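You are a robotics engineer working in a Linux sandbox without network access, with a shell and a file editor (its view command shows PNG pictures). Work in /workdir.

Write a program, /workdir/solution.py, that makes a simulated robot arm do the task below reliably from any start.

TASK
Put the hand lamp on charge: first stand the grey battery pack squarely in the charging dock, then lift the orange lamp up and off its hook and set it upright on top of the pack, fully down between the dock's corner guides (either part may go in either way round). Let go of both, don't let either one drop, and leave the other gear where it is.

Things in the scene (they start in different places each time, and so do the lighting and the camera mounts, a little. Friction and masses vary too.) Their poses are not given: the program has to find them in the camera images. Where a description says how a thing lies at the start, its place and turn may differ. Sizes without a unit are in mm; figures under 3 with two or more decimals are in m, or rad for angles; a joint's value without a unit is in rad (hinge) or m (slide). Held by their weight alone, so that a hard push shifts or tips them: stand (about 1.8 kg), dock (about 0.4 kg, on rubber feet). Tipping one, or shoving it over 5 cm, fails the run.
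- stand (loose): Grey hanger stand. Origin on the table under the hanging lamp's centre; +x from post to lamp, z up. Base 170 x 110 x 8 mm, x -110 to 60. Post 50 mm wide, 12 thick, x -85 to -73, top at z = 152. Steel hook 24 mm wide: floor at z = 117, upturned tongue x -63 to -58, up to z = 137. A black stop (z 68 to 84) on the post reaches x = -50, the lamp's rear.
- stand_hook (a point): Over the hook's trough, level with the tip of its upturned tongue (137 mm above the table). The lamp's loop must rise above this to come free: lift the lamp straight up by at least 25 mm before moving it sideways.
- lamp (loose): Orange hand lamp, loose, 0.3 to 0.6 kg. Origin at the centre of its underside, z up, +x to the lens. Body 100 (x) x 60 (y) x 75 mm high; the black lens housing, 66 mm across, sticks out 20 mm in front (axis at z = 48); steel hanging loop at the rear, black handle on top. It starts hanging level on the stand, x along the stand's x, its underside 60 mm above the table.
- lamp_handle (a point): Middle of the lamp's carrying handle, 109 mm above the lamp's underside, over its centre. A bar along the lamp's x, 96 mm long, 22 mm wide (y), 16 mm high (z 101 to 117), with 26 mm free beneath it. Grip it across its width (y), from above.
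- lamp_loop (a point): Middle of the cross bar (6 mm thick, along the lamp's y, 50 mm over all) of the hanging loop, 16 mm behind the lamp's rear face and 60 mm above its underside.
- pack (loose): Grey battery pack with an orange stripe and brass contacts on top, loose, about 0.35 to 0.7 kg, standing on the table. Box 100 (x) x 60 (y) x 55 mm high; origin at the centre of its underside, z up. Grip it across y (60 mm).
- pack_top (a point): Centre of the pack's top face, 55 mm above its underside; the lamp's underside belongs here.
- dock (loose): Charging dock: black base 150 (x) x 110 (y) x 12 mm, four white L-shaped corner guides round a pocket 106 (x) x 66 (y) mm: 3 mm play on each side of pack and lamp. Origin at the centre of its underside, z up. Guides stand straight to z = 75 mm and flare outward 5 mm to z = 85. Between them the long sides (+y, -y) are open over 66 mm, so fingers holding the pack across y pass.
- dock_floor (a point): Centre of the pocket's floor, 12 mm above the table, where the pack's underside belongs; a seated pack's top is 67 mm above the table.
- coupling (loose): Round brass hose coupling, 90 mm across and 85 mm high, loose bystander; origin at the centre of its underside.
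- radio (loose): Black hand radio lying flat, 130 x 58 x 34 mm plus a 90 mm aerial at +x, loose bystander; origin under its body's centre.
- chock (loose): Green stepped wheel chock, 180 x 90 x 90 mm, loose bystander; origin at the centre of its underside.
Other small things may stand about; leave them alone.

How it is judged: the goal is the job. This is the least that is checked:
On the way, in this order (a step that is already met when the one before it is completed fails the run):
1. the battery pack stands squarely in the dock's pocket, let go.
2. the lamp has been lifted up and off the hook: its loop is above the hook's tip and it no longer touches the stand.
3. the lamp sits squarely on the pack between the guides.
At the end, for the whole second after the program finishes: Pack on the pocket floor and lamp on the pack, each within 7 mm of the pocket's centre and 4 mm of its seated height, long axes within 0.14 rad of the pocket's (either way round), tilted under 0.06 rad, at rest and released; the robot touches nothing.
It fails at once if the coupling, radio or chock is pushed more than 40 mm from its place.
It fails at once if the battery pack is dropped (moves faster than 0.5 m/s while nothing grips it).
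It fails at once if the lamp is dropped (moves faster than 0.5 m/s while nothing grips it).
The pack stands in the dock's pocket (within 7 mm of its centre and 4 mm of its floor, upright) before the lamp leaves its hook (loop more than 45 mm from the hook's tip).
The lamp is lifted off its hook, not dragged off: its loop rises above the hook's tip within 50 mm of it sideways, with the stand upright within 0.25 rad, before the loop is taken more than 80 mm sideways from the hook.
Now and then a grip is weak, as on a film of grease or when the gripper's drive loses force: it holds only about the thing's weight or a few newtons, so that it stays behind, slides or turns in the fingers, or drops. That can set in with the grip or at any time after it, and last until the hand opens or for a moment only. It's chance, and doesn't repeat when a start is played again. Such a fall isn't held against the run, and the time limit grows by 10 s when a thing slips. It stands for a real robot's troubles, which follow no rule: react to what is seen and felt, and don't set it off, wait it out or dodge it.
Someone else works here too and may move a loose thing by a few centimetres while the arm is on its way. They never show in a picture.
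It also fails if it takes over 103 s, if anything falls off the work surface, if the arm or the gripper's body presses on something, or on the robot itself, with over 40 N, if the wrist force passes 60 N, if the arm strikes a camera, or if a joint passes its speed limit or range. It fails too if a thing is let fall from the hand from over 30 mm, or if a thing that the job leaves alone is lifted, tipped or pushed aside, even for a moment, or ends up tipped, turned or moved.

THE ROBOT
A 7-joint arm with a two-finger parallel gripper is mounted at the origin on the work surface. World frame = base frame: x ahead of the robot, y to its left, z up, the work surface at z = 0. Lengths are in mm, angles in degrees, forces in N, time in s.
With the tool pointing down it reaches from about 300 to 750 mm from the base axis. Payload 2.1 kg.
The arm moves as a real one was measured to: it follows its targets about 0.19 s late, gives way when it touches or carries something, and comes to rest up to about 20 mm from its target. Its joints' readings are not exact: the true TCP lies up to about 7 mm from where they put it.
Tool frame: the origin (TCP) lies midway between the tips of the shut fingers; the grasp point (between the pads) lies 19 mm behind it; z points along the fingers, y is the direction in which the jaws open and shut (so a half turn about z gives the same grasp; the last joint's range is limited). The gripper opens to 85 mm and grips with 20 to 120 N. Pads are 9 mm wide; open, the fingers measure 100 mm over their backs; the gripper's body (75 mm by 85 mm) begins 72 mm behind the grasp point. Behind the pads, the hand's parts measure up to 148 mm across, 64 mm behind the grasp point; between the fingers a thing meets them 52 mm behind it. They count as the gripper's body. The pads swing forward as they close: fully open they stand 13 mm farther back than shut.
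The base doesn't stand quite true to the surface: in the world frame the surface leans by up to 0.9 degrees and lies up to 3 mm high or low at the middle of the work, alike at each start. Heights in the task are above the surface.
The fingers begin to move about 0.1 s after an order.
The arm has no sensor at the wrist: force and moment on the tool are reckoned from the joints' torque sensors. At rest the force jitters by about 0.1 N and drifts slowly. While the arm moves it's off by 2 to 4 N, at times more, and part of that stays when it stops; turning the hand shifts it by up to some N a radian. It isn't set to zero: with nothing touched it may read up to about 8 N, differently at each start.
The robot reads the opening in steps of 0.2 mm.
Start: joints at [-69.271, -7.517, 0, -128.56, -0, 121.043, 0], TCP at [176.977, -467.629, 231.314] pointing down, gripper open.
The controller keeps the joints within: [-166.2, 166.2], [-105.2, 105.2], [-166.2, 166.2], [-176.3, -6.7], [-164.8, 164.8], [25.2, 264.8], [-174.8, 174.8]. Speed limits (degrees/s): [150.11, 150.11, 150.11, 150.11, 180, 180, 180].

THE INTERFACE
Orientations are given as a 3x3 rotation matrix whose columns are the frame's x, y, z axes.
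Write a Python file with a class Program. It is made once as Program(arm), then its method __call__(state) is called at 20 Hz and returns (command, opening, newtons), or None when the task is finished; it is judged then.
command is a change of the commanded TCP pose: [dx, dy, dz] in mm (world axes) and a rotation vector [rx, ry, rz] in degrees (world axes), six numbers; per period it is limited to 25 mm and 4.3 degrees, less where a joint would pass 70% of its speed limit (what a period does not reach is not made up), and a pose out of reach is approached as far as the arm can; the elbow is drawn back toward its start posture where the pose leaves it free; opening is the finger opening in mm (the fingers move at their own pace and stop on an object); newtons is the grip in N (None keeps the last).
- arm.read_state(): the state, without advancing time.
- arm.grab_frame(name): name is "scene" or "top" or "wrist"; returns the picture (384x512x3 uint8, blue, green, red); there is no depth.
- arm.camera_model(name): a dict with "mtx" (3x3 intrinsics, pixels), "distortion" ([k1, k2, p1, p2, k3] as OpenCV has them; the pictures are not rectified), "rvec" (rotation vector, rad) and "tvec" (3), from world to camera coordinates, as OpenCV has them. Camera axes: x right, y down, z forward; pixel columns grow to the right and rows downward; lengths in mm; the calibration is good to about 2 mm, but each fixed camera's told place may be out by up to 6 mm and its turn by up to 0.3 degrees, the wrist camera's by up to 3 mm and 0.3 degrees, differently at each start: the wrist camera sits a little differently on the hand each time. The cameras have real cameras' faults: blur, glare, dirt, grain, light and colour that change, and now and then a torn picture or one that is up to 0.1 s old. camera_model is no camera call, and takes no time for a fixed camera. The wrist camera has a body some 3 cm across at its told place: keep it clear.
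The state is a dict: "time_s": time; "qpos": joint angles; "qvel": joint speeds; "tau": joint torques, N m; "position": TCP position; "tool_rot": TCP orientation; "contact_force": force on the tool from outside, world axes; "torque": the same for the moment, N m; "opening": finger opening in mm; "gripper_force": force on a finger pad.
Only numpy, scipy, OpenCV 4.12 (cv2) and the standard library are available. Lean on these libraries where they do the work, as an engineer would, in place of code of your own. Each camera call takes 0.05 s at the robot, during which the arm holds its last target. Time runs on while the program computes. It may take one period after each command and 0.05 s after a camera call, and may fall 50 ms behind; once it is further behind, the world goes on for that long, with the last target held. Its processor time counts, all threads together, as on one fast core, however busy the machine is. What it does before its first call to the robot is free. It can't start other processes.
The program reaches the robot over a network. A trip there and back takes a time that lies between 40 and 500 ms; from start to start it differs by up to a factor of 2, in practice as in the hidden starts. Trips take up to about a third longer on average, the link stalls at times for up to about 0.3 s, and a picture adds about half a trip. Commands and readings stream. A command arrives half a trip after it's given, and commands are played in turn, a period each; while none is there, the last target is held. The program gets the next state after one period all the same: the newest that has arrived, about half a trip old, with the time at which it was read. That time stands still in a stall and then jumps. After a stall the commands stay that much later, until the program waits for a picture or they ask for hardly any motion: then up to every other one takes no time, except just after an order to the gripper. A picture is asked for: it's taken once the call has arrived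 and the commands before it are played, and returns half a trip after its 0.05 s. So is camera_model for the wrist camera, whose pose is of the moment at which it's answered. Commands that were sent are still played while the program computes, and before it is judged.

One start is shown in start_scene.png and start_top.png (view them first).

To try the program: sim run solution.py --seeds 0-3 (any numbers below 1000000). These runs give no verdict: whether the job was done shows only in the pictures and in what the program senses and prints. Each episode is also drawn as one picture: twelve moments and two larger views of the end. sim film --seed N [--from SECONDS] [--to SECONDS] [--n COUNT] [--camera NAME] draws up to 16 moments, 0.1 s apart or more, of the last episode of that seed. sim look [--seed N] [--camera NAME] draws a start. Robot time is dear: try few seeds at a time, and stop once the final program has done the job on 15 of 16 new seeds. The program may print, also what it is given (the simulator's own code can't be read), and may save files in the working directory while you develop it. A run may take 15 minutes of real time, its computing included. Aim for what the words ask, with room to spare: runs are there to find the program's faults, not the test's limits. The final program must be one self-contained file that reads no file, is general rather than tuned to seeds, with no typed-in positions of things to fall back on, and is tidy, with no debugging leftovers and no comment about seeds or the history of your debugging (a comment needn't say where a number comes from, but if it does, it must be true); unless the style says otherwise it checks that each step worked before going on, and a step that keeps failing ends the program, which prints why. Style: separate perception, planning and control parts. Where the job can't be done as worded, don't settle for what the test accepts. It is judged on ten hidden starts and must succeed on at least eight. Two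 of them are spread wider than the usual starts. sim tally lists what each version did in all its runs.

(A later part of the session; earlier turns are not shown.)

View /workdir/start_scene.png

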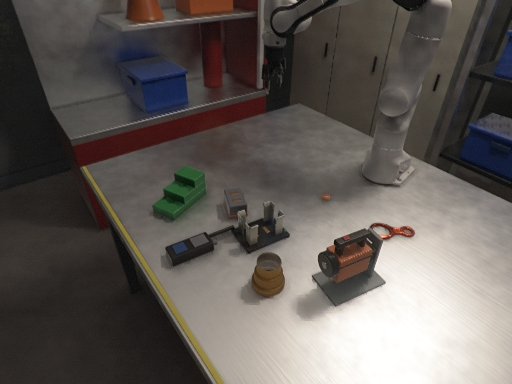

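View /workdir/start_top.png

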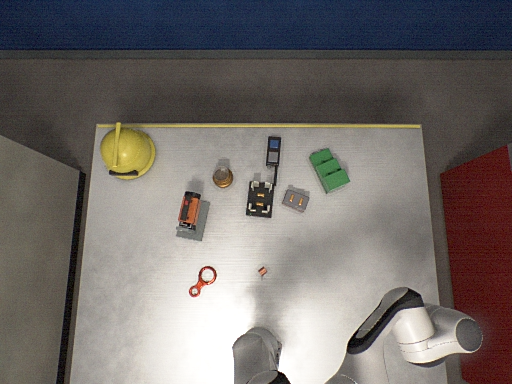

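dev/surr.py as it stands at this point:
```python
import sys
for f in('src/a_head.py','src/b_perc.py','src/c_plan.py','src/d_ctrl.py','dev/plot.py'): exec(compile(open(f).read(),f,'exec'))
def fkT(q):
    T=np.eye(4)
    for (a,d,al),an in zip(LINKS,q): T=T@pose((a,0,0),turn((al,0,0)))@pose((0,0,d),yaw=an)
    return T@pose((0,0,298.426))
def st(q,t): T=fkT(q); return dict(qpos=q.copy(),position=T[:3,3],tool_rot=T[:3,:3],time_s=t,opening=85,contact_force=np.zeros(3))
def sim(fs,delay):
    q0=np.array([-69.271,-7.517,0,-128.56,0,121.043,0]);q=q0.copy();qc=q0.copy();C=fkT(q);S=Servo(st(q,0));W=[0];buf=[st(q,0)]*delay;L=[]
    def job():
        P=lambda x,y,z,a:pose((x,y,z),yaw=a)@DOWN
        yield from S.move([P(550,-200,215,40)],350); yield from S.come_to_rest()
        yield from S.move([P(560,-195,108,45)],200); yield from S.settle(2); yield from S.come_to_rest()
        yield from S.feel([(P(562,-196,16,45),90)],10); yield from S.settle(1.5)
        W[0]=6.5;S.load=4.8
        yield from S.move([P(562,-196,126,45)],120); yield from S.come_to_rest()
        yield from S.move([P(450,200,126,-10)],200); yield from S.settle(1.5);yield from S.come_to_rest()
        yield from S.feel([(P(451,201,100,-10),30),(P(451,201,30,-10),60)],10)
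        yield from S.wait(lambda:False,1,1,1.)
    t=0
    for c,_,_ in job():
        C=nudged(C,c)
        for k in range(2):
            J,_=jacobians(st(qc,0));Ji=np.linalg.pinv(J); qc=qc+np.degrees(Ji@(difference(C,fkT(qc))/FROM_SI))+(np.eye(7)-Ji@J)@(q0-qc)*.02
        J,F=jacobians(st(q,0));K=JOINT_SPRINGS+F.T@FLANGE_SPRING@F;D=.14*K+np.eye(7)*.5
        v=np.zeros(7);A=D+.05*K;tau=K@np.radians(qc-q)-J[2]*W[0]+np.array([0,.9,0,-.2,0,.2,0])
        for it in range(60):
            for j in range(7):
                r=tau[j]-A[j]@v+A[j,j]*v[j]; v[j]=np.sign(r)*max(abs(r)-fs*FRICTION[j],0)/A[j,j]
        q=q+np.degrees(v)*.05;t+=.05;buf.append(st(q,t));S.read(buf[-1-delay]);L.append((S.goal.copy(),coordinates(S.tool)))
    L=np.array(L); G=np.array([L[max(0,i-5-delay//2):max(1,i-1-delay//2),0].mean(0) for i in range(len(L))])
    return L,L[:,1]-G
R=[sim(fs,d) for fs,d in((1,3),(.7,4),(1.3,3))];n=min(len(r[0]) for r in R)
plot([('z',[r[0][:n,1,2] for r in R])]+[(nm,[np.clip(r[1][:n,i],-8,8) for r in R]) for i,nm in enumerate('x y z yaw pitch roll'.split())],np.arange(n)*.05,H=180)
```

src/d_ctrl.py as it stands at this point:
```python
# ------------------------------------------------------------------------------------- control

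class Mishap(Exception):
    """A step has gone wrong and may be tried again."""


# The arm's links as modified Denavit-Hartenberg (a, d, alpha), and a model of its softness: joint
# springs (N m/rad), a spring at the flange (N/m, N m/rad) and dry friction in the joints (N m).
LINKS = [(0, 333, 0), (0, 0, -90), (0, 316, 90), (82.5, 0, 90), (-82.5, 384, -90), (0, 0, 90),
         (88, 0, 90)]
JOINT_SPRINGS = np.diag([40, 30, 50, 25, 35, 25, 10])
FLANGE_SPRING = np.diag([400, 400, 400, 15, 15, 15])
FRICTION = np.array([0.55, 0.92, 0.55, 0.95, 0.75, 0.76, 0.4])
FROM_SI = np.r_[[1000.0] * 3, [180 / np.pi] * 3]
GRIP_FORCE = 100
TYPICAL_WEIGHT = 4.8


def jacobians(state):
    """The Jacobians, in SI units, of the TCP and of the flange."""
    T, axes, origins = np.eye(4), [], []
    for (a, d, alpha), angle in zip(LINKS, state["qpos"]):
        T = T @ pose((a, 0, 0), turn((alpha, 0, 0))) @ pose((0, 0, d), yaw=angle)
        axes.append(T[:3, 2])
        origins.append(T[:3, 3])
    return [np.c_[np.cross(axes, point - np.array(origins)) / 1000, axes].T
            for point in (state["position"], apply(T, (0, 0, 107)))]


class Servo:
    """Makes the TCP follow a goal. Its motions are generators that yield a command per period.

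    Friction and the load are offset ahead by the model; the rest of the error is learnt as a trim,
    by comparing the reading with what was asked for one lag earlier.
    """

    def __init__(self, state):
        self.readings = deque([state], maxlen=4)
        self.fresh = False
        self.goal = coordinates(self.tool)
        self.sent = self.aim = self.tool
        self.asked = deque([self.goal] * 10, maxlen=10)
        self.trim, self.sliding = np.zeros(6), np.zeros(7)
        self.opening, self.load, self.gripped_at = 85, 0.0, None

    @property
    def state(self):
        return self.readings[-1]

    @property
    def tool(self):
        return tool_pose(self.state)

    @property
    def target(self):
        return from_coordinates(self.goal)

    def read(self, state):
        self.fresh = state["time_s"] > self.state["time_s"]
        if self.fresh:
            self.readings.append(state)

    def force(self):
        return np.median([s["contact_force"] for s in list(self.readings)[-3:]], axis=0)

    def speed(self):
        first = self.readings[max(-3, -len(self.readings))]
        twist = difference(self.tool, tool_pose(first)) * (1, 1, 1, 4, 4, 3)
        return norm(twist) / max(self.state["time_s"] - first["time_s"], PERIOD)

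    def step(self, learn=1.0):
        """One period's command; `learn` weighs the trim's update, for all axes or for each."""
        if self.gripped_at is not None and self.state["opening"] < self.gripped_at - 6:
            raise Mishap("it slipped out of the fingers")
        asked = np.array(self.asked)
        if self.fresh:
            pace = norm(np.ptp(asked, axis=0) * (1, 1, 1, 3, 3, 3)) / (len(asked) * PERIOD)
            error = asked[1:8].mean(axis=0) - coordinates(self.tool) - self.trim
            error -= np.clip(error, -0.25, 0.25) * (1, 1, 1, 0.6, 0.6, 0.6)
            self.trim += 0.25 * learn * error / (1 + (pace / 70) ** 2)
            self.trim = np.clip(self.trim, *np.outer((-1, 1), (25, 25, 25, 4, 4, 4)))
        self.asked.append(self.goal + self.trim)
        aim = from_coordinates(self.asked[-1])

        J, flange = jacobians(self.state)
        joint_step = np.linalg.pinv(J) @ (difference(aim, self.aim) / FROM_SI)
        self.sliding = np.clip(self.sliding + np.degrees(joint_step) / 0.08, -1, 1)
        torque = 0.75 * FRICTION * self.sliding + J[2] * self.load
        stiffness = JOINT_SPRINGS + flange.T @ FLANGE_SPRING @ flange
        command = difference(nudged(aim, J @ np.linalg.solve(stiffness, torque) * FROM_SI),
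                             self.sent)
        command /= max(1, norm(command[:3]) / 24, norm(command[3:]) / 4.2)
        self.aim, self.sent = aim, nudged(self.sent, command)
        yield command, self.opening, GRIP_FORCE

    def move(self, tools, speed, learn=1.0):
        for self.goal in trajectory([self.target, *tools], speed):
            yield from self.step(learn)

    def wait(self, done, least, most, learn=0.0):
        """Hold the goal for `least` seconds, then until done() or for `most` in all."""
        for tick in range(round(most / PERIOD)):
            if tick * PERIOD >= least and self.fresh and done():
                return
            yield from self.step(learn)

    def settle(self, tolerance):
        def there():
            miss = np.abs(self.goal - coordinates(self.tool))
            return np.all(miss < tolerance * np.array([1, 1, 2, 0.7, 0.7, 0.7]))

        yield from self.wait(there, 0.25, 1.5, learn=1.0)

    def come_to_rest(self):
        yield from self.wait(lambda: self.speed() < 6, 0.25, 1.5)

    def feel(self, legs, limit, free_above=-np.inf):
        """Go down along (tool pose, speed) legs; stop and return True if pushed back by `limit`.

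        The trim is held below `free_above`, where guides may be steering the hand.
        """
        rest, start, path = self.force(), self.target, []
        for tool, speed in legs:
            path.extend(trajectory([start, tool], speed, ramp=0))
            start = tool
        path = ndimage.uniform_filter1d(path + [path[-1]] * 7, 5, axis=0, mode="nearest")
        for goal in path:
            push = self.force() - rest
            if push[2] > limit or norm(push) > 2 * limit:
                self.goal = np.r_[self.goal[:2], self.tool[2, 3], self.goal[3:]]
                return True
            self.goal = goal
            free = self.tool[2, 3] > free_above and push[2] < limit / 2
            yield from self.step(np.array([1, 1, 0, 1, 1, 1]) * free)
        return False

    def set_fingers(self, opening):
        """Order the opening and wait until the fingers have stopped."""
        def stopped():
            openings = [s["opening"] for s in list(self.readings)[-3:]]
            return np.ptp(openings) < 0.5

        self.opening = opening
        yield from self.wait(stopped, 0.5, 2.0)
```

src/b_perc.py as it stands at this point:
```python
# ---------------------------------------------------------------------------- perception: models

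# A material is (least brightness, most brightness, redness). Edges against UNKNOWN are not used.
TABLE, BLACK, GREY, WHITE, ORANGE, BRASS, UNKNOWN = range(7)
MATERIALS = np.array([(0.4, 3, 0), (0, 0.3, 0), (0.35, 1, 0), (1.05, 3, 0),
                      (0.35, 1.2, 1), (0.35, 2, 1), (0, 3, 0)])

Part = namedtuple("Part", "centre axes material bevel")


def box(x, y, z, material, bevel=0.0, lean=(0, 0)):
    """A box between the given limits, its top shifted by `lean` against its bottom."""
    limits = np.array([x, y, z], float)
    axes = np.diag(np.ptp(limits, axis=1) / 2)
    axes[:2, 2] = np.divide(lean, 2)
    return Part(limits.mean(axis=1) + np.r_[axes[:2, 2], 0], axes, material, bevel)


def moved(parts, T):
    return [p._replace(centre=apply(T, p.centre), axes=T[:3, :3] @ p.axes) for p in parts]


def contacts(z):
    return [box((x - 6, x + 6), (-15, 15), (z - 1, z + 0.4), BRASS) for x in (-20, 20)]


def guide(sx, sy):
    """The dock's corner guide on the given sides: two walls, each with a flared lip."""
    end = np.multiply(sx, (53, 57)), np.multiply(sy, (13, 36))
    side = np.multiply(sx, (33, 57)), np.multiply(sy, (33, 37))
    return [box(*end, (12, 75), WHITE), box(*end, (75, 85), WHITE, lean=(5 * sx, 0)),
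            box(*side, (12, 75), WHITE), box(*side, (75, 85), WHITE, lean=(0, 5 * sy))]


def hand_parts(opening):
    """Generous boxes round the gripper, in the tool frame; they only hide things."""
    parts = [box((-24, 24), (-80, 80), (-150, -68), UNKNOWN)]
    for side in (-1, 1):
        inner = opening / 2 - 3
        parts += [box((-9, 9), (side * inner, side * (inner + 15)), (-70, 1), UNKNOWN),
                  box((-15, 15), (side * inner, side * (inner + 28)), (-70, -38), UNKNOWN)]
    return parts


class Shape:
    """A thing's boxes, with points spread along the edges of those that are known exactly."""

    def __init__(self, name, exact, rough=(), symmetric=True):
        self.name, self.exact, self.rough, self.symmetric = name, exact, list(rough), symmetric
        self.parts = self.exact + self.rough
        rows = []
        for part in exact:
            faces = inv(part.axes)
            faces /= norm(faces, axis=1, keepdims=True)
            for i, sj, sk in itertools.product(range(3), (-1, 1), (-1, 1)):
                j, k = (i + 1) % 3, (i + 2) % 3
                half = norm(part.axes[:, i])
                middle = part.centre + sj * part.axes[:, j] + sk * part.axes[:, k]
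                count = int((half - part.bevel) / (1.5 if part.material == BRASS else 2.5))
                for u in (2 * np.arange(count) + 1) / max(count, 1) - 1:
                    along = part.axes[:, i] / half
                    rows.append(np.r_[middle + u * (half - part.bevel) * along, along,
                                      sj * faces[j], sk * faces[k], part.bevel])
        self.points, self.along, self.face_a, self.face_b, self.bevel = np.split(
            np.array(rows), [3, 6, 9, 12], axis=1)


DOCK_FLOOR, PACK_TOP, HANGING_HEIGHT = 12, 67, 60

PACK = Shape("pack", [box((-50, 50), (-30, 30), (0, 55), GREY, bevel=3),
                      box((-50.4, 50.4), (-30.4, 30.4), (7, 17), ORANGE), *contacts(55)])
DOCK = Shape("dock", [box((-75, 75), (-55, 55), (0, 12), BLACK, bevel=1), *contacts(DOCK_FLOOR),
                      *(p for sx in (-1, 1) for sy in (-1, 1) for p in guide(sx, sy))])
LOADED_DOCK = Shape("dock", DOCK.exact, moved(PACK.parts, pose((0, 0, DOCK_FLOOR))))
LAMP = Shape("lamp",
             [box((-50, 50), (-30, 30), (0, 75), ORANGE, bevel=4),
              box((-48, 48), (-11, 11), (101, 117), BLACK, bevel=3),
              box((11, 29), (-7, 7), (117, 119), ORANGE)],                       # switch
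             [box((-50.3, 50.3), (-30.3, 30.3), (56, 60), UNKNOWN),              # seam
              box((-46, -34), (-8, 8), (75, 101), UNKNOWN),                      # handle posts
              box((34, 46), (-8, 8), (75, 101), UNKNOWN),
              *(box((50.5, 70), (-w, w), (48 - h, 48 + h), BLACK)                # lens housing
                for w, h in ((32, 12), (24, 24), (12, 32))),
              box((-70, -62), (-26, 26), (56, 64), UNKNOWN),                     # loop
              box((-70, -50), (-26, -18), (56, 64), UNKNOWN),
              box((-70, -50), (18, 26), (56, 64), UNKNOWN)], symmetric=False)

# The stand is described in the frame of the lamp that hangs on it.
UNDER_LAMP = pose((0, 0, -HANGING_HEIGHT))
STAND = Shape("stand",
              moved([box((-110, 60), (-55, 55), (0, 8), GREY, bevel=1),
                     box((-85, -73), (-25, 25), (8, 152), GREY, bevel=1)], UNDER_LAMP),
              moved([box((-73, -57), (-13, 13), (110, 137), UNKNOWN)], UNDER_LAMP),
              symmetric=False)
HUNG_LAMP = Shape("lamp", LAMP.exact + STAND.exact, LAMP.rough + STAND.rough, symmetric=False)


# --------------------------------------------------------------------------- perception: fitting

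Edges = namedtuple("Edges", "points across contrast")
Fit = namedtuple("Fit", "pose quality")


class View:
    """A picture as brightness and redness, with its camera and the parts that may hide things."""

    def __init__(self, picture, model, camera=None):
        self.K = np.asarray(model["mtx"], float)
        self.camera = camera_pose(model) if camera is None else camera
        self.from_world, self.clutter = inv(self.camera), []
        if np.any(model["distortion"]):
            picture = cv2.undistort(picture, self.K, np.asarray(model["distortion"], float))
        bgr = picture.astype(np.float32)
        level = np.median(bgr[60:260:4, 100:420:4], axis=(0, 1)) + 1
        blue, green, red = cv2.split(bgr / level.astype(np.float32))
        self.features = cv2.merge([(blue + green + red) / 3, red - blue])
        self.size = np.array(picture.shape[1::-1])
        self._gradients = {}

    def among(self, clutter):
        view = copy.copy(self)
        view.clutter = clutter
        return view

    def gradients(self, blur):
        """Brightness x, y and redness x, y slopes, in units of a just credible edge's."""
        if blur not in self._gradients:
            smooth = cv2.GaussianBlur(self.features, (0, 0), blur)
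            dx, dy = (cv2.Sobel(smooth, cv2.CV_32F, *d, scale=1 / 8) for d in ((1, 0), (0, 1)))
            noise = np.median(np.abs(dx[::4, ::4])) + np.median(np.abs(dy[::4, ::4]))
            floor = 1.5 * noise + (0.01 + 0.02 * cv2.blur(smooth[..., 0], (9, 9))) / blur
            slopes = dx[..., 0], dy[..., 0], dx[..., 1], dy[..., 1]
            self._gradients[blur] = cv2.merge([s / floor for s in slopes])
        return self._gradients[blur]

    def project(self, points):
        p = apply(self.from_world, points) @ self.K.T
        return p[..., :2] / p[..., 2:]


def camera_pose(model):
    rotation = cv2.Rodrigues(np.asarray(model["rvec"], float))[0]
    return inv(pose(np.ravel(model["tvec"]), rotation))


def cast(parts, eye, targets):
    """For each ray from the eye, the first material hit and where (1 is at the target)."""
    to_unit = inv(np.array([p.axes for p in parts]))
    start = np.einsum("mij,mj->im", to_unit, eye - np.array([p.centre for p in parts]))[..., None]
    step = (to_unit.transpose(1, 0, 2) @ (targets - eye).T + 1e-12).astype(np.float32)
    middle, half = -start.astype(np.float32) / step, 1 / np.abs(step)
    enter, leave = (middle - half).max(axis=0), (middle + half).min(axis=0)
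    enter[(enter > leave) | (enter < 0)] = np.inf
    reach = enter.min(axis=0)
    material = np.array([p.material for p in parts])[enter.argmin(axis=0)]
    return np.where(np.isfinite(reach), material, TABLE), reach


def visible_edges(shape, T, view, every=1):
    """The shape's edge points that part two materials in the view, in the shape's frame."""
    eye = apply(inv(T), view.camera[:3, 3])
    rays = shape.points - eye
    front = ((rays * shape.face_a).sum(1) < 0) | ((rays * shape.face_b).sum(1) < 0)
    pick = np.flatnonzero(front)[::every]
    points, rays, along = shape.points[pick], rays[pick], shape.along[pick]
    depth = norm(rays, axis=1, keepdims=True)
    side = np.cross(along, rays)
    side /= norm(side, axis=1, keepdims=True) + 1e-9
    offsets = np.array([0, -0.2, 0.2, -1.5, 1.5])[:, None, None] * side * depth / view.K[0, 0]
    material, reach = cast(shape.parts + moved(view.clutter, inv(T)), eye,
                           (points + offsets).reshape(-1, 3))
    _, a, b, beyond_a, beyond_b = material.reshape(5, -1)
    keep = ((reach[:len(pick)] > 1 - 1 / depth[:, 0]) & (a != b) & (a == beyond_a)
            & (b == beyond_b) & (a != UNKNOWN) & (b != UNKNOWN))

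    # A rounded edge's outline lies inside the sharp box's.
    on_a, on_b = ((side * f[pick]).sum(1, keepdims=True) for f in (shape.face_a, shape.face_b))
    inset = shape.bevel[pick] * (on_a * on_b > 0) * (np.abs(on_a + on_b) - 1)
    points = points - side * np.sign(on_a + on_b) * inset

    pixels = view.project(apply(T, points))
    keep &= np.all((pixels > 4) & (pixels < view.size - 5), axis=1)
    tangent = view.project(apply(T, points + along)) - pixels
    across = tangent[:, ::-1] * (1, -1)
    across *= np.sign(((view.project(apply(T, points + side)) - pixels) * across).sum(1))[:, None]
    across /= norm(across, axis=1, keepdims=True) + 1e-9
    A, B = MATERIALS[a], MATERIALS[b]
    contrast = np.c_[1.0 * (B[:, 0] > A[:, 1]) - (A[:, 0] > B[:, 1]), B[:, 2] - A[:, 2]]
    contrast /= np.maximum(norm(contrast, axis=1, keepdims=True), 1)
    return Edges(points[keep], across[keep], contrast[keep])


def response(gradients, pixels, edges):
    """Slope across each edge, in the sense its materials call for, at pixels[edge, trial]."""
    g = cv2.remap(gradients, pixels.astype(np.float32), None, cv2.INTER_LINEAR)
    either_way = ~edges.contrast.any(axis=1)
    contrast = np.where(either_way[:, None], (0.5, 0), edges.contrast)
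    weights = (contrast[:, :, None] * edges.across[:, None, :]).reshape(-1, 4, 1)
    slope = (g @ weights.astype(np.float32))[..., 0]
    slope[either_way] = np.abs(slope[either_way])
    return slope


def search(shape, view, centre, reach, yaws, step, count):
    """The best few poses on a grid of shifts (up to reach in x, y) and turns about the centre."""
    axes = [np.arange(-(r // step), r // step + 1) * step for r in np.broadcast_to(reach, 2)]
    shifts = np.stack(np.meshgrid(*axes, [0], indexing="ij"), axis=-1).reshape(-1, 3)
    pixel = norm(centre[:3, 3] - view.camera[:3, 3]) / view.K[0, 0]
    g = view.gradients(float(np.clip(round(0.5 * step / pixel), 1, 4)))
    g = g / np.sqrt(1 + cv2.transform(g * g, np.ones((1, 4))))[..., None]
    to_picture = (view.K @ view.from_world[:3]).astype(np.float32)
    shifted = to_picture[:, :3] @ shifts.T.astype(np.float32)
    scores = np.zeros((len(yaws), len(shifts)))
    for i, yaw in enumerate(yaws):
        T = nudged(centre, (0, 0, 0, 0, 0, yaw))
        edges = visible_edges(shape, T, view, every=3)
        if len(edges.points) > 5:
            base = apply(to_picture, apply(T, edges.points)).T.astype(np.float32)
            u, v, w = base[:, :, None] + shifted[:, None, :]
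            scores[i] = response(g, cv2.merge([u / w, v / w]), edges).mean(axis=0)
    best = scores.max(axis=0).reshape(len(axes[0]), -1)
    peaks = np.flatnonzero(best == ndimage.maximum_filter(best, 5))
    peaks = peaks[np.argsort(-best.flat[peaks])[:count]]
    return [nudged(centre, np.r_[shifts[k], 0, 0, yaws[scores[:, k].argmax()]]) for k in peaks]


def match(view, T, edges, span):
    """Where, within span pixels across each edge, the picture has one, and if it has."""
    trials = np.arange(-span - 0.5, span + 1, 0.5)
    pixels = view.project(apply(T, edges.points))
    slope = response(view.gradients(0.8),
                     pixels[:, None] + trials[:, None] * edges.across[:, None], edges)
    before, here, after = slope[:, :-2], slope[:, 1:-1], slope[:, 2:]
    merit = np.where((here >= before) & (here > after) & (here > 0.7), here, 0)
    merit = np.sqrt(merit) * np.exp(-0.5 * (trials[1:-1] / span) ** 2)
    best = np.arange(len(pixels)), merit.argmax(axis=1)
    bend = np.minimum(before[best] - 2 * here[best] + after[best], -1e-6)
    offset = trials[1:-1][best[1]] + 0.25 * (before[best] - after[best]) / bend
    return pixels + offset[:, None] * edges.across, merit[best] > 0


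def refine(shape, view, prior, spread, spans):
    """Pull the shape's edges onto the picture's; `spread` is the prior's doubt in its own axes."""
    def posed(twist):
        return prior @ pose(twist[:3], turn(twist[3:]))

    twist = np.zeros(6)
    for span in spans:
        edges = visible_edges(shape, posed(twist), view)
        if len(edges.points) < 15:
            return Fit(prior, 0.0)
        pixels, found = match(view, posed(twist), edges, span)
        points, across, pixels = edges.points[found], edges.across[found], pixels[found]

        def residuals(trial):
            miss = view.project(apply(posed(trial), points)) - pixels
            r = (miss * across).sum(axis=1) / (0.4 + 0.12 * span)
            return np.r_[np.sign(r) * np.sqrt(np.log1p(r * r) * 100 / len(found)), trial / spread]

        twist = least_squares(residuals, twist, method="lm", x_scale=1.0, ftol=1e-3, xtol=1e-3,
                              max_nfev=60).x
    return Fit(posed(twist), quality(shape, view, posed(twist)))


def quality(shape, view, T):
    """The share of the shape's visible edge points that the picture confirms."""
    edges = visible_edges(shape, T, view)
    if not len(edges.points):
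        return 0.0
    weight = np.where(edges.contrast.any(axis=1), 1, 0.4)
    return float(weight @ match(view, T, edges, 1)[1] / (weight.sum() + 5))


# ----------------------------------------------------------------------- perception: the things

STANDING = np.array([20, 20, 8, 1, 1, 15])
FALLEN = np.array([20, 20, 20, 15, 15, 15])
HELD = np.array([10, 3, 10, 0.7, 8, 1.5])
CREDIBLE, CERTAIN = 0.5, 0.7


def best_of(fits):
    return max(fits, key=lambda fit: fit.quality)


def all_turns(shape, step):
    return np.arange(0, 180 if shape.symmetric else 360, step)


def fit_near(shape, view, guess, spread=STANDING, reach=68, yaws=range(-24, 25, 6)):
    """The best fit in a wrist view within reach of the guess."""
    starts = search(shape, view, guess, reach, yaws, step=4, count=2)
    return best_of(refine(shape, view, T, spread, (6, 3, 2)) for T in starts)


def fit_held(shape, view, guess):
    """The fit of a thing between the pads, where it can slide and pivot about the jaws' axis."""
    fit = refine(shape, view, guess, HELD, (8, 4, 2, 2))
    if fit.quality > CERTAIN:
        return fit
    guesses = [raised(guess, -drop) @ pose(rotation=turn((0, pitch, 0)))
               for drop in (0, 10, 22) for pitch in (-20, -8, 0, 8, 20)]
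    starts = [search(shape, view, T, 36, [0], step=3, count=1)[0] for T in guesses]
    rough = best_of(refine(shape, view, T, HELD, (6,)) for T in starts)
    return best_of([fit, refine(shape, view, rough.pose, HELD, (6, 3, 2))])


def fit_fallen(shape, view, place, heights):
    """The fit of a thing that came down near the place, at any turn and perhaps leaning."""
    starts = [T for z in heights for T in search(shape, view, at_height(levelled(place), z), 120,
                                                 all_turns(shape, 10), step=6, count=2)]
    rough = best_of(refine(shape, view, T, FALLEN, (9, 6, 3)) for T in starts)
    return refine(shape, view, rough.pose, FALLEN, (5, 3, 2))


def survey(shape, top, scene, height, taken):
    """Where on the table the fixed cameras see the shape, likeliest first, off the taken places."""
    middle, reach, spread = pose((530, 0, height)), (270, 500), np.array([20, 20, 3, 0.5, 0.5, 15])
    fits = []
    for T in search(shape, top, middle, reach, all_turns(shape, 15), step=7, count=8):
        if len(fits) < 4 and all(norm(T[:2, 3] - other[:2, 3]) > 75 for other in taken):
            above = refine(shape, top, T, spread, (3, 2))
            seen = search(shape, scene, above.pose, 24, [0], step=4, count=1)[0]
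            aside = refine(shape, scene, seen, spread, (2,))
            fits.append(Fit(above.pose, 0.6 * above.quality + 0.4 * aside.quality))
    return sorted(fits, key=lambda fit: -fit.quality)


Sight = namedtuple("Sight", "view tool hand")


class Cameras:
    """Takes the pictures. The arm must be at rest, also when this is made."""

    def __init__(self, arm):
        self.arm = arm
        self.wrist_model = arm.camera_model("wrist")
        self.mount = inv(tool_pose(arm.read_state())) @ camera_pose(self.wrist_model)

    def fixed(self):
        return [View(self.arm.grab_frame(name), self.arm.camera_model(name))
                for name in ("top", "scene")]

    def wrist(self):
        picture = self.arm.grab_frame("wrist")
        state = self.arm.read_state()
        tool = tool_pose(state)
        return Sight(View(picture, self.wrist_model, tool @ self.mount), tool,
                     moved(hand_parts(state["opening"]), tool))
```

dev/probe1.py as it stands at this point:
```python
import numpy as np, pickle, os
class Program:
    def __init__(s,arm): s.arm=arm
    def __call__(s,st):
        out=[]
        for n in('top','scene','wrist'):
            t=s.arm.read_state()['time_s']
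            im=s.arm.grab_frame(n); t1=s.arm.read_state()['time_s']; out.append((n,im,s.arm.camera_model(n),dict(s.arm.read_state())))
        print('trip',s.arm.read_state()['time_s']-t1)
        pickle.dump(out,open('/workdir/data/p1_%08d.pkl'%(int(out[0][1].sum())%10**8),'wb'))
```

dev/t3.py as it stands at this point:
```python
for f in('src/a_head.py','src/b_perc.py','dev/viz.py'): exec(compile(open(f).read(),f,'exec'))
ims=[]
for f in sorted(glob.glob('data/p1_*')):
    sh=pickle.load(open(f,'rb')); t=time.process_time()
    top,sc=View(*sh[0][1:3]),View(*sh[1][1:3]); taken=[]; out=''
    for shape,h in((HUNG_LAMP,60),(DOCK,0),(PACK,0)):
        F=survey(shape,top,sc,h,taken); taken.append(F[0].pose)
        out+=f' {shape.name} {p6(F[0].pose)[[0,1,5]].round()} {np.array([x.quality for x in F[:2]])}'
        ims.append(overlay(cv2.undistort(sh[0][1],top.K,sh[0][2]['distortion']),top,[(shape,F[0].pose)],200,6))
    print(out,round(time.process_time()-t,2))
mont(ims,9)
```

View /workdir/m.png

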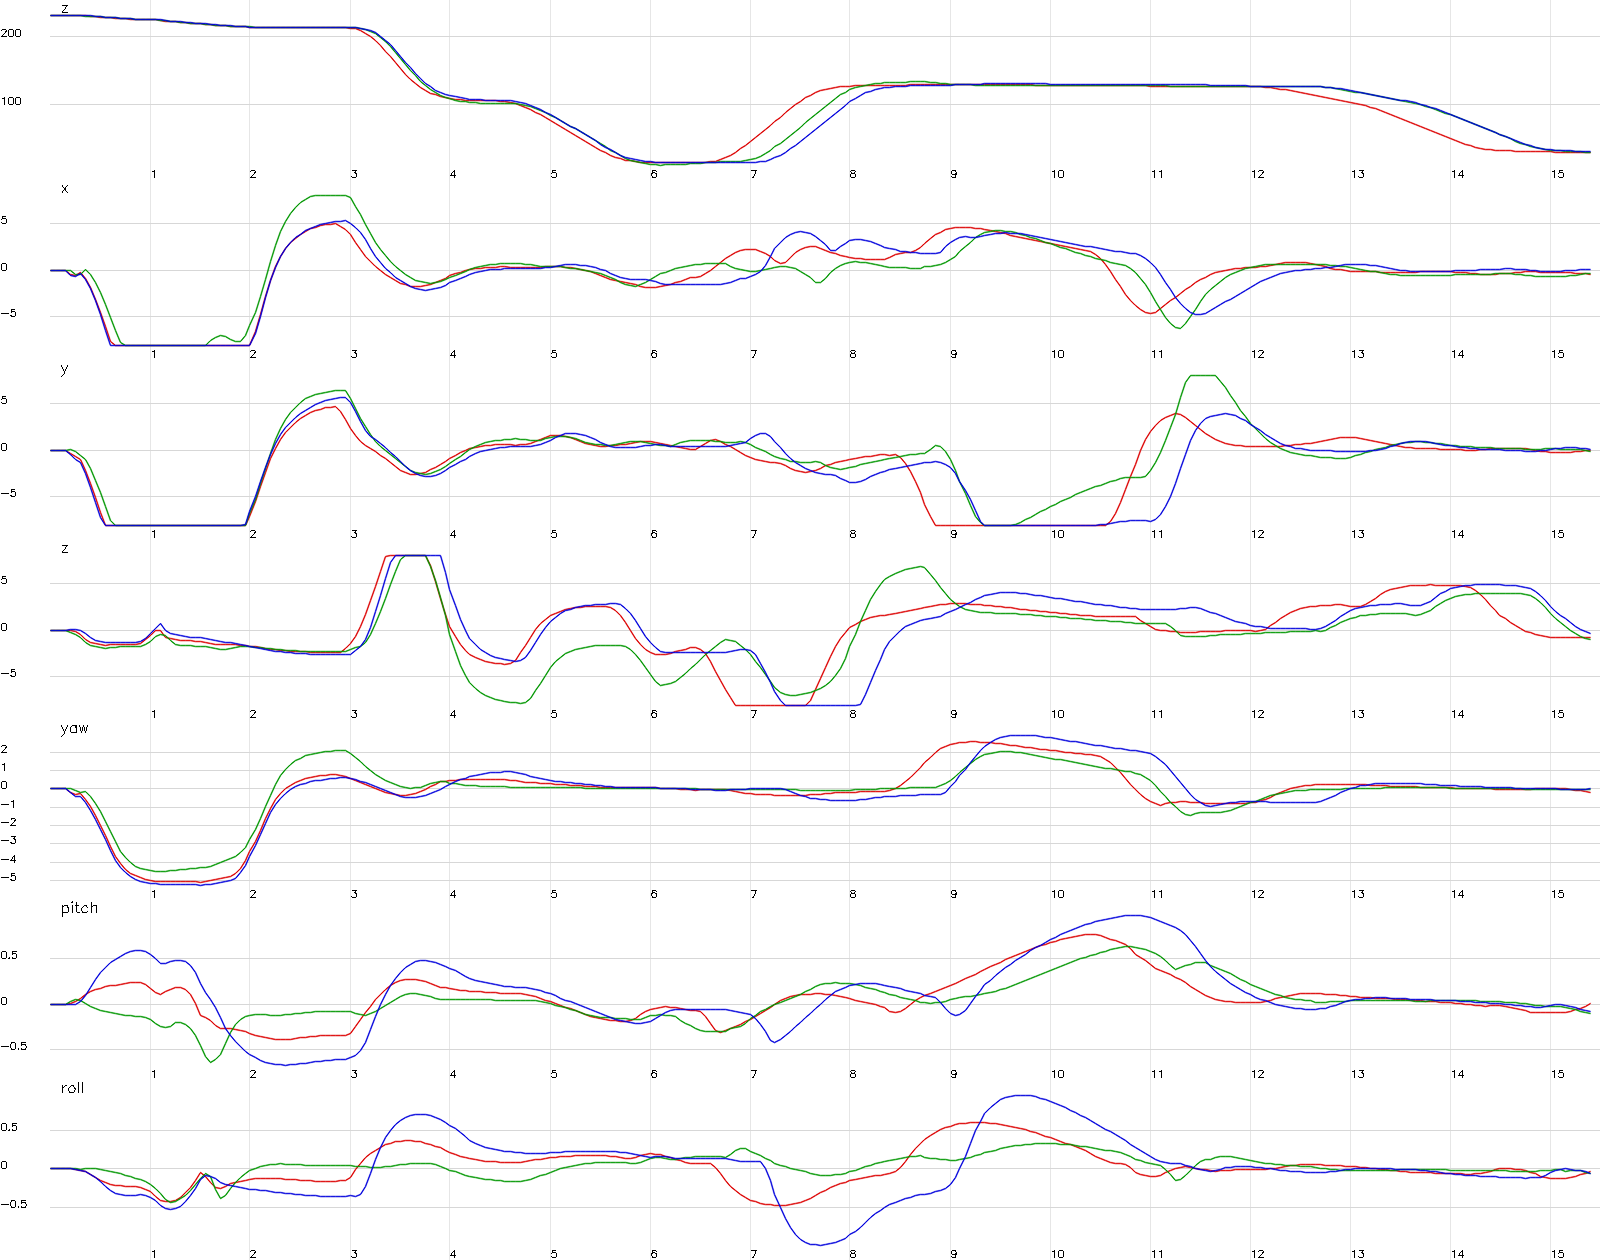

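```bash
cd /workdir; python3 - <<'E'
s=open('src/d_ctrl.py').read()
s=s.replace('''            pace = norm(np.ptp(asked, axis=0) * (1, 1, 1, 3, 3, 3)) / (len(asked) * PERIOD)
''','''            pace = np.ptp(asked, axis=0) * (1, 1, 1, 4, 4, 4) / (len(asked) * PERIOD)
''').replace("error / (1 + (pace / 70) ** 2)","error / (1 + (pace / 18) ** 2 + (norm(pace) / 130) ** 2)")
open('src/d_ctrl.py','w').write(s)
E
cat > src/e_job.py <<'E'
# ------------------------------------------------------------------------------------- the job

class GiveUp(Exception):
    """A step keeps failing."""


ATTEMPTS = 5


class Job:
    """The steps of the task. `shapes` and `poses` hold what is believed about each thing."""

    def __init__(self, arm):
        self.cameras = Cameras(arm)
        self.servo = Servo(arm.read_state())
        self.parked = self.servo.target
        self.shapes = {"lamp": HUNG_LAMP, "dock": DOCK, "pack": PACK}
        self.poses = {}
        self.held = None    # the gripped thing's pose in the tool frame

    def say(self, text):
        print(f"{self.servo.state['time_s']:5.1f} s  {text}")

    def run(self):
        try:
            top, scene = self.cameras.fixed()
            for name in self.shapes:
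                self.poses[name] = self.candidates(name, top, scene)[0]
            yield from self.find("dock", TRAVEL_HEIGHT)
            yield from self.transfer(PACK_ITEM)
            self.shapes["dock"] = LOADED_DOCK
            del self.shapes["pack"], self.poses["pack"]
            yield from self.transfer(LAMP_ITEM)
            self.say("done: the lamp is on charge")
        except GiveUp as reason:
            self.say(f"giving up: {reason}")

    def transfer(self, item):
        """Move the item to its seat in the dock, starting over until it is seen seated there."""
        strayed = False
        for attempt in range(ATTEMPTS + 1):
            yield from self.find(item.name, item.view_height, strayed)
            if is_seated(self.poses[item.name], self.poses["dock"], item):
                self.say(f"the {item.name} is seated")
                return
            if attempt == ATTEMPTS:
                raise GiveUp(f"the {item.name} is not seated after {ATTEMPTS} attempts")
            try:
                yield from self.grasp(item)
                yield from self.lift(item)
                yield from self.carry(item)
                yield from self.insert(item)
                strayed = False
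            except Mishap as mishap:
                self.say(f"{item.name}: {mishap}")
                strayed = True
            yield from self.let_go(item)

    # Seeing

    def candidates(self, name, top, scene):
        shape = self.shapes[name]
        taken = [T for other, T in self.poses.items() if other != name]
        fits = survey(shape, top, scene, HANGING_HEIGHT if shape is HUNG_LAMP else 0, taken)
        if not fits:
            raise GiveUp(f"the fixed cameras do not show the {name}")
        return [outward(fit.pose) if shape.symmetric else fit.pose for fit in fits]

    def look(self):
        yield from self.servo.come_to_rest()
        return self.cameras.wrist()

    def view_of(self, name, sight):
        """The sight's view, knowing what else is in it."""
        others = [part for other, T in self.poses.items()
                  if other != name and norm(T[:2, 3] - sight.tool[:2, 3]) < 300
                  for part in moved(self.shapes[other].parts, T)]
        return sight.view.among(sight.hand + others)

    def locate(self, name, sight, strayed=False):
        """Update a free thing's pose from the sight; returns whether it was recognised."""
        shape, last, view = self.shapes[name], self.poses[name], self.view_of(name, sight)
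        if tilt_of(last) < 4:
            fit = fit_near(shape, view, levelled(last))
        else:
            fit = fit_near(shape, view, last, FALLEN, reach=40)
        if strayed and fit.quality < CERTAIN + 0.1:
            heights = self.poses["dock"][2, 3] + np.array([0, 20, 65])
            fit = best_of([fit, fit_fallen(shape, view, last, heights)])
        if fit.quality > CREDIBLE:
            self.poses[name] = facing(fit.pose, last[:, 0]) if shape.symmetric else fit.pose
        return fit.quality > CREDIBLE

    def inspect(self, name, height, strayed):
        """Travel over a thing and locate it, and the dock with it if that is in the way."""
        thing = self.poses[name]
        if name == "pack":
            thing = pack_turn(thing, self.poses["dock"], self.poses["lamp"], self.cameras.mount)
        else:
            thing = outward(thing)
        above = over(levelled(thing), height)
        above = at_height(above, np.clip(above[2, 3], TRAVEL_HEIGHT, TRAVEL_HEIGHT + 45))
        here = self.servo.target
        rise = [at_height(here, TRAVEL_HEIGHT)] if here[2, 3] < TRAVEL_HEIGHT - 5 else []
        yield from self.servo.move(rise + [above], 330)
        for _ in range(2):
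            sight = yield from self.look()
            if self.locate(name, sight, strayed):
                if name != "dock" and norm((self.poses[name] - self.poses["dock"])[:2, 3]) < 100:
                    self.locate("dock", sight)
                return True
            strayed = name != "dock"
        return False

    def find(self, name, height, strayed=False):
        """Locate a thing where it is believed to be, or else where the fixed cameras see it."""
        if (yield from self.inspect(name, height, strayed)):
            return
        self.say(f"the {name} is not where it was expected")
        yield from self.servo.move([self.parked], 330)
        yield from self.servo.come_to_rest()
        for self.poses[name] in self.candidates(name, *self.cameras.fixed())[:3]:
            if (yield from self.inspect(name, height, False)):
                return
        raise GiveUp(f"the {name} cannot be found standing upright")

    def check_hold(self, item):
        """Measure how the item sits in the hand; returns the sight used."""
        for _ in range(3):
            sight = yield from self.look()
            fit = fit_held(self.shapes[item.name], self.view_of(item.name, sight),
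                           sight.tool @ self.held)
            if fit.quality > CREDIBLE:
                self.held, self.poses[item.name] = inv(sight.tool) @ fit.pose, fit.pose
                return sight
        self.say(f"the {item.name} is not recognised in the hand")
        return sight

    # Handling

    def holding_at(self, thing):
        return thing @ inv(self.held)

    def grasp(self, item):
        servo, name = self.servo, item.name
        servo.opening = item.gape
        for _ in range(4):
            thing = self.poses[name]
            if name == "pack":
                thing = pack_turn(thing, self.poses["dock"], self.poses["lamp"], self.cameras.mount)
            else:
                thing = outward(thing)
            if tilt_of(thing) > 35:
                raise GiveUp(f"the {name} has fallen over")
            near, here = over(thing, item.near_height), servo.target
            via = [] if close(at_height(near, here[2, 3]), here, 25, 25) else [
                at_height(near, here[2, 3])]
            yield from servo.move(via + [near], 200)
            expected = self.poses[name]
            if self.locate(name, (yield from self.look())) and close(
                    self.poses[name], expected, 8, 6):
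                break
        else:
            raise Mishap("it is not seen lying still under the hand")

        grip = over(facing(self.poses[name], thing[:, 0]), item.grip_height)
        if (yield from servo.feel([(grip @ pose((0, 0, -45)), 80), (grip, 70)], limit=9)):
            raise Mishap("the fingers met something on the way down")
        yield from servo.settle(2)
        yield from servo.set_fingers(0)
        if abs(servo.state["opening"] - item.width) > 5:
            raise Mishap(f"the fingers closed to {servo.state['opening']:.0f} mm")
        if self.shapes[name] is HUNG_LAMP:
            self.shapes.update(lamp=LAMP, stand=STAND)
            self.poses["stand"] = levelled(self.poses[name])
        servo.gripped_at = servo.state["opening"]
        self.held = inv(grip) @ self.poses[name]
        yield from self.check_hold(item)
        if abs(self.held[0, 3]) > 12:
            raise Mishap("it is gripped off its middle")

    def lift(self, item):
        """Lift straight up to the carrying height; put the item back if it slides on the way."""
        servo, origin, gripped = self.servo, self.poses[item.name], self.held
        servo.goal[:2] = (servo.goal[:2] + servo.tool[:2, 3]) / 2
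        servo.load = TYPICAL_WEIGHT
        height = self.poses["dock"][2, 3] + CARRY_HEIGHT
        rise = max(height - origin[2, 3], 10)
        yield from servo.move([raised(servo.target, rise)], min(120, 1.2 * rise))
        yield from self.check_hold(item)
        if not close(self.held, gripped, 7, 5):
            self.say(f"the {item.name} slides in the fingers")
            if (yield from self.set_down(origin)):
                raise Mishap("put back, to be gripped anew")
            yield from servo.move([self.holding_at(at_height(origin, height))], 80)

    def hover_pose(self, item, thing):
        dock = self.poses["dock"]
        return facing(dock @ pose((0, 0, CARRY_HEIGHT)), thing[:, 0])

    def carry(self, item):
        thing = self.servo.target @ self.held
        hand_end = outward(self.poses["dock"])
        end = facing(hand_end, hand_end[:, 0] * self.held[0, 0]) @ pose((0, 0, CARRY_HEIGHT))
        lamp_hangs = "stand" not in self.poses
        stand = self.poses["lamp" if lamp_hangs else "stand"]
        route = [at_height(levelled(thing), end[2, 3])]
        if item is LAMP_ITEM and norm((thing - stand)[:2, 3]) < 40:
            route.append(nudged(route[0], np.r_[45 * stand[:3, 0], 0, 0, 0]))
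        route += carry_route(route[-1], end, stand, lamp_hangs)
        yield from self.servo.move([self.holding_at(T) for T in route], 190)

    def line_up(self, item):
        """Hover squarely over the pocket, as both the dock and the item are seen just now."""
        for _ in range(5):
            yield from self.servo.settle(2.5)
            sight = yield from self.check_hold(item)
            seen = self.locate("dock", sight)
            dock = facing(self.poses["dock"], self.poses[item.name][:, 0])
            hover = self.holding_at(dock @ pose((0, 0, CARRY_HEIGHT)))
            if seen and close(at_height(hover, sight.tool[2, 3]), sight.tool, 6, 3):
                return dock
            yield from self.servo.move([hover], 100)
        raise GiveUp("the dock is not seen standing still under the hand")

    def insert(self, item):
        for _ in range(3):
            dock = yield from self.line_up(item)
            hover = self.holding_at(dock @ pose((0, 0, CARRY_HEIGHT)))
            yield from self.servo.move([raised(hover, -8)], 40)
            yield from self.servo.settle(1.2)
            if (yield from self.set_down(dock @ pose((0, 0, item.seat)))):
                return
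            self.say(f"the {item.name} caught on the way in")
            yield from self.servo.move([hover], 80)
        raise GiveUp(f"the {item.name} does not go into the pocket")

    def set_down(self, place):
        """Lower the held thing until it bears; returns whether that is at the place's height."""
        servo, end = self.servo, self.holding_at(place)
        legs = [(end @ pose((0, 0, -12)), 55)] if servo.goal[2] > end[2, 3] + 20 else []
        bears = yield from servo.feel(legs + [(end @ pose((0, 0, 28)), 30)], limit=9,
                                      free_above=end[2, 3] + max(82 - place[2, 3], 10))
        yield from servo.come_to_rest()
        return servo.tool[2, 3] - end[2, 3] < 7

    def let_go(self, item):
        servo = self.servo
        if self.held is not None:
            self.poses[item.name] = servo.tool @ self.held
        self.held, servo.gripped_at, servo.load = None, None, 0.0
        yield from servo.set_fingers(item.gape)
        yield from servo.move([raised(servo.target, 25)], 120)


class Program:
    def __init__(self, arm):
        self.job = Job(arm)
        self.steps = self.job.run()

    def __call__(self, state):
        self.job.servo.read(state)
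        return next(self.steps, None)
E
cat > dev/wrap.py <<'E'

# ---- dev logging
import pickle, os, time as _t
np.set_printoptions(precision=1,suppress=True,linewidth=200)
LOG=dict(ticks=[],fits=[],sights=[],fixed=[],say=[])
def _p6(T): return np.r_[T[:3,3],Rotation.from_matrix(T[:3,:3]).as_euler('xyz',degrees=True)]
def _wrapfit(nm):
    f=globals()[nm]
    def g(shape,view,guess,*a,**k):
        t=_t.process_time(); r=f(shape,view,guess,*a,**k); S=LOG['sights'][-1]
        sn=[n for n,v in globals().items() if v is shape][0]
        LOG['fits'].append(dict(fn=nm,shape=sn,sight=len(LOG['sights'])-1,clutter=[tuple(p) for p in view.clutter],guess=guess,a=a,k=k,pose=r.pose,q=r.quality))
        print(f"{S['t']:5.1f}    {nm} {sn} q={r.quality:.2f}",_p6(r.pose),'in tool',_p6(DOWN@inv(S['tool'])@r.pose),f"{_t.process_time()-t:.2f}s")
        return r
    globals()[nm]=g
for _n in('fit_near','fit_held','fit_fallen'): _wrapfit(_n)
class _Arm:
    def __init__(s,a): s.a=a; s.camera_model=a.camera_model; s.read_state=a.read_state
    def grab_frame(s,n):
        s.last=s.a.grab_frame(n)
        if n!='wrist': LOG['fixed'].append((n,s.last,s.a.camera_model(n)))
        return s.last
_w=Cameras.wrist
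def _wrist(s):
    r=_w(s); LOG['sights'].append(dict(img=s.arm.last,model=s.wrist_model,camera=r.view.camera,tool=r.tool,t=s.arm.read_state()['time_s'],opening=s.arm.read_state()['opening'])); return r
Cameras.wrist=_wrist
_P=Program
class Program(_P):
    def __init__(s,arm): _P.__init__(s,_Arm(arm)); s.fn='/workdir/data/run_%03d.pkl'%len([f for f in os.listdir('/workdir/data') if f.startswith('run_')]); print(s.fn); s.n=0
    def __call__(s,st):
        r=None
        try:
            r=_P.__call__(s,st); v=s.job.servo
            LOG['ticks'].append((dict(st),v.goal.copy(),coordinates(v.tool),v.trim.copy(),v.opening))
        finally:
            s.n+=1
            if r is None or s.n%40==0: pickle.dump(LOG,open(s.fn,'wb'))
        return r
E
cat > build.sh <<'E'
cat src/[a-e]_*.py > solution.py; cat solution.py dev/wrap.py > dev/logged.py
E
cat > dev/show.py <<'E'
import sys
for f in('solution.py','dev/viz.py','dev/plot.py'): exec(compile(open(f).read(),f,'exec'))
L=pickle.load(open('data/run_%03d.pkl'%int(sys.argv[1]),'rb'))
t0,t1=(float(sys.argv[2]),float(sys.argv[3])) if len(sys.argv)>2 else (0,999)
T=[k for k in L['ticks'] if t0<=k[0]['time_s']<=t1]
t=np.array([k[0]['time_s'] for k in T]);G=np.array([k[1] for k in T]);M=np.array([k[2] for k in T]);F=np.array([k[0]['contact_force'] for k in T])
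Gd=np.array([G[max(0,i-8):max(1,i-3)].mean(0) for i in range(len(G))]);E=np.clip(M-Gd,-8,8)
plot([('z',[G[:,2],M[:,2]]),('err xyz',E[:,:3].T),('err ypr',np.clip(E[:,3:],-3,3).T),('F',F.T),('M',np.array([k[0]['torque'] for k in T]).T),('opening, grip',[np.array([k[0][n] for k in T]) for n in('opening','gripper_force')])],t,W=1900,H=200)
ims=[]
for f in L['fits']:
    S=L['sights'][f['sight']]
    if t0<=S['t']<=t1:
        v=View(S['img'],S['model'],S['camera']).among([Part(*p) for p in f['clutter']])
        ims.append(overlay(S['img'],v,[(globals()[f['shape']],f['pose'])],400,25,txt=f"{S['t']:.1f} {f['fn']} {f['shape']} {f['q']:.2f}"))
mont(ims[:25],5,'m2.png')
E
sh build.sh; sim run dev/logged.py --seeds 1
```

```text
seed 1: ran (49.28 s, 1.83 s of it while the program computed)
  peaks (forces smoothed over 0.04 s; joint_speed as a share of its limit): {'wrist_N': 10.68, 'joint_speed': 0.34}
  printed:
    /workdir/data/run_000.pkl
      6.0    fit_near DOCK q=0.96 [516.4 290.2  -2.6  -0.9  -1.5   3.2] in tool [   4.1  -12.6 -208.3   -0.2   -1.4    1.2] 0.09s
      8.9    fit_near PACK q=0.92 [ 532.  -217.8    1.5   -1.     0.2   20.7] in tool [   3.1  -13.4 -213.1   -0.7   -0.     0.5] 0.06s
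     10.6    fit_near PACK q=0.86 [ 533.8 -214.6   -0.9   -0.3   -1.3   21.2] in tool [   5.1    0.5 -105.     0.2   -1.8    0.7] 0.06s
     13.6    fit_held PACK q=0.80 [ 534.8 -217.3    0.2   -0.5   -0.2   20.9] in tool [ -3.2  -1.6 -17.4  -0.2   1.6  -0.2] 0.02s
     15.5    fit_held PACK q=0.85 [ 536.6 -217.6  105.8   -0.8   -0.1   21.1] in tool [ -3.3  -1.8 -17.1  -0.4   1.4  -0.3] 0.02s
     21.2    fit_held PACK q=0.73 [512.6 292.8 108.4  -0.8  -1.1   3. ] in tool [ -3.7  -1.6 -16.8  -0.3   1.6  -0.3] 0.02s
     21.2    fit_near DOCK q=0.88 [514.7 291.1  -1.8  -1.2  -1.3   3.4] in tool [  -6.9   -2.3 -127.    -0.6    1.4    0.1] 0.07s
     28.7    fit_near PACK q=0.82 [517.3 289.9  11.3  -0.8  -1.5   3.3] in tool [   2.2   -1.  -221.    -0.7   -1.2   -0.2] 0.07s
     28.7    fit_near DOCK q=0.95 [516.3 289.7  -2.5  -0.8  -1.6   3.3] in tool [   1.1   -1.  -234.8   -0.7   -1.4   -0.2] 0.09s
     28.5 s  the pack is seated
     31.0    fit_near HUNG_LAMP q=0.79 [532.5 -23.1  56.6  -1.    0.2  24.4] in tool [   5.1  -18.6 -194.4   -1.2    0.3    1.2] 0.08s
     32.4    fit_near HUNG_LAMP q=0.76 [531.2 -21.1  60.2  -1.   -0.2  24.7] in tool [   2.7    1.1 -130.7   -0.3   -0.9    0.3] 0.05s
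     35.0    fit_held LAMP q=0.72 [531.7 -20.1  61.3  -0.3  -1.   24.3] in tool [ -0.2  -0.  -87.4   0.7  -0.8  -0.5] 0.02s
     36.8    fit_held LAMP q=0.79 [533.  -20.4 108.7  -0.5  -0.6  24.2] in tool [ -1.8  -0.3 -87.5   0.5   0.1  -0.6] 0.02s
     40.3    fit_held LAMP q=0.79 [516.8 287.1 104.5  -0.9  -1.5   2.7] in tool [ -1.8  -0.3 -89.2   0.6   0.3  -0.4] 0.02s
     40.3    fit_near LOADED_DOCK q=0.93 [515.9 290.   -2.5  -1.3  -1.5   3.3] in tool [  -5.8    5.5 -196.     0.3    0.3    0.2] 0.08s
     41.9    fit_held LAMP q=0.83 [515.5 290.  108.2  -1.3  -1.5   3. ] in tool [ -1.9   0.  -88.6   0.8   0.3  -0.6] 0.02s
     41.9    fit_near LOADED_DOCK q=0.92 [515.8 290.6  -2.7  -1.3  -1.2   3.3] in tool [  -5.1    4.5 -199.4    0.8    0.6   -0.3] 0.08s
     47.8    fit_near LAMP q=0.91 [517.4 289.5  64.8  -0.8  -0.7   3.5] in tool [  -0.7   -2.3 -200.1   -0.8   -0.3    0.4] 0.06s
     47.8    fit_near LOADED_DOCK q=0.95 [516.8 289.1  -3.3  -1.2  -1.3   3.2] in tool [  -1.7   -2.7 -268.2   -1.3   -1.     0.1] 0.08s
     47.6 s  the lamp is seated
     47.6 s  done: the lamp is on charge
seed 1 drawn, picture: /workdir/pics/film_19_1.png
1 run
```

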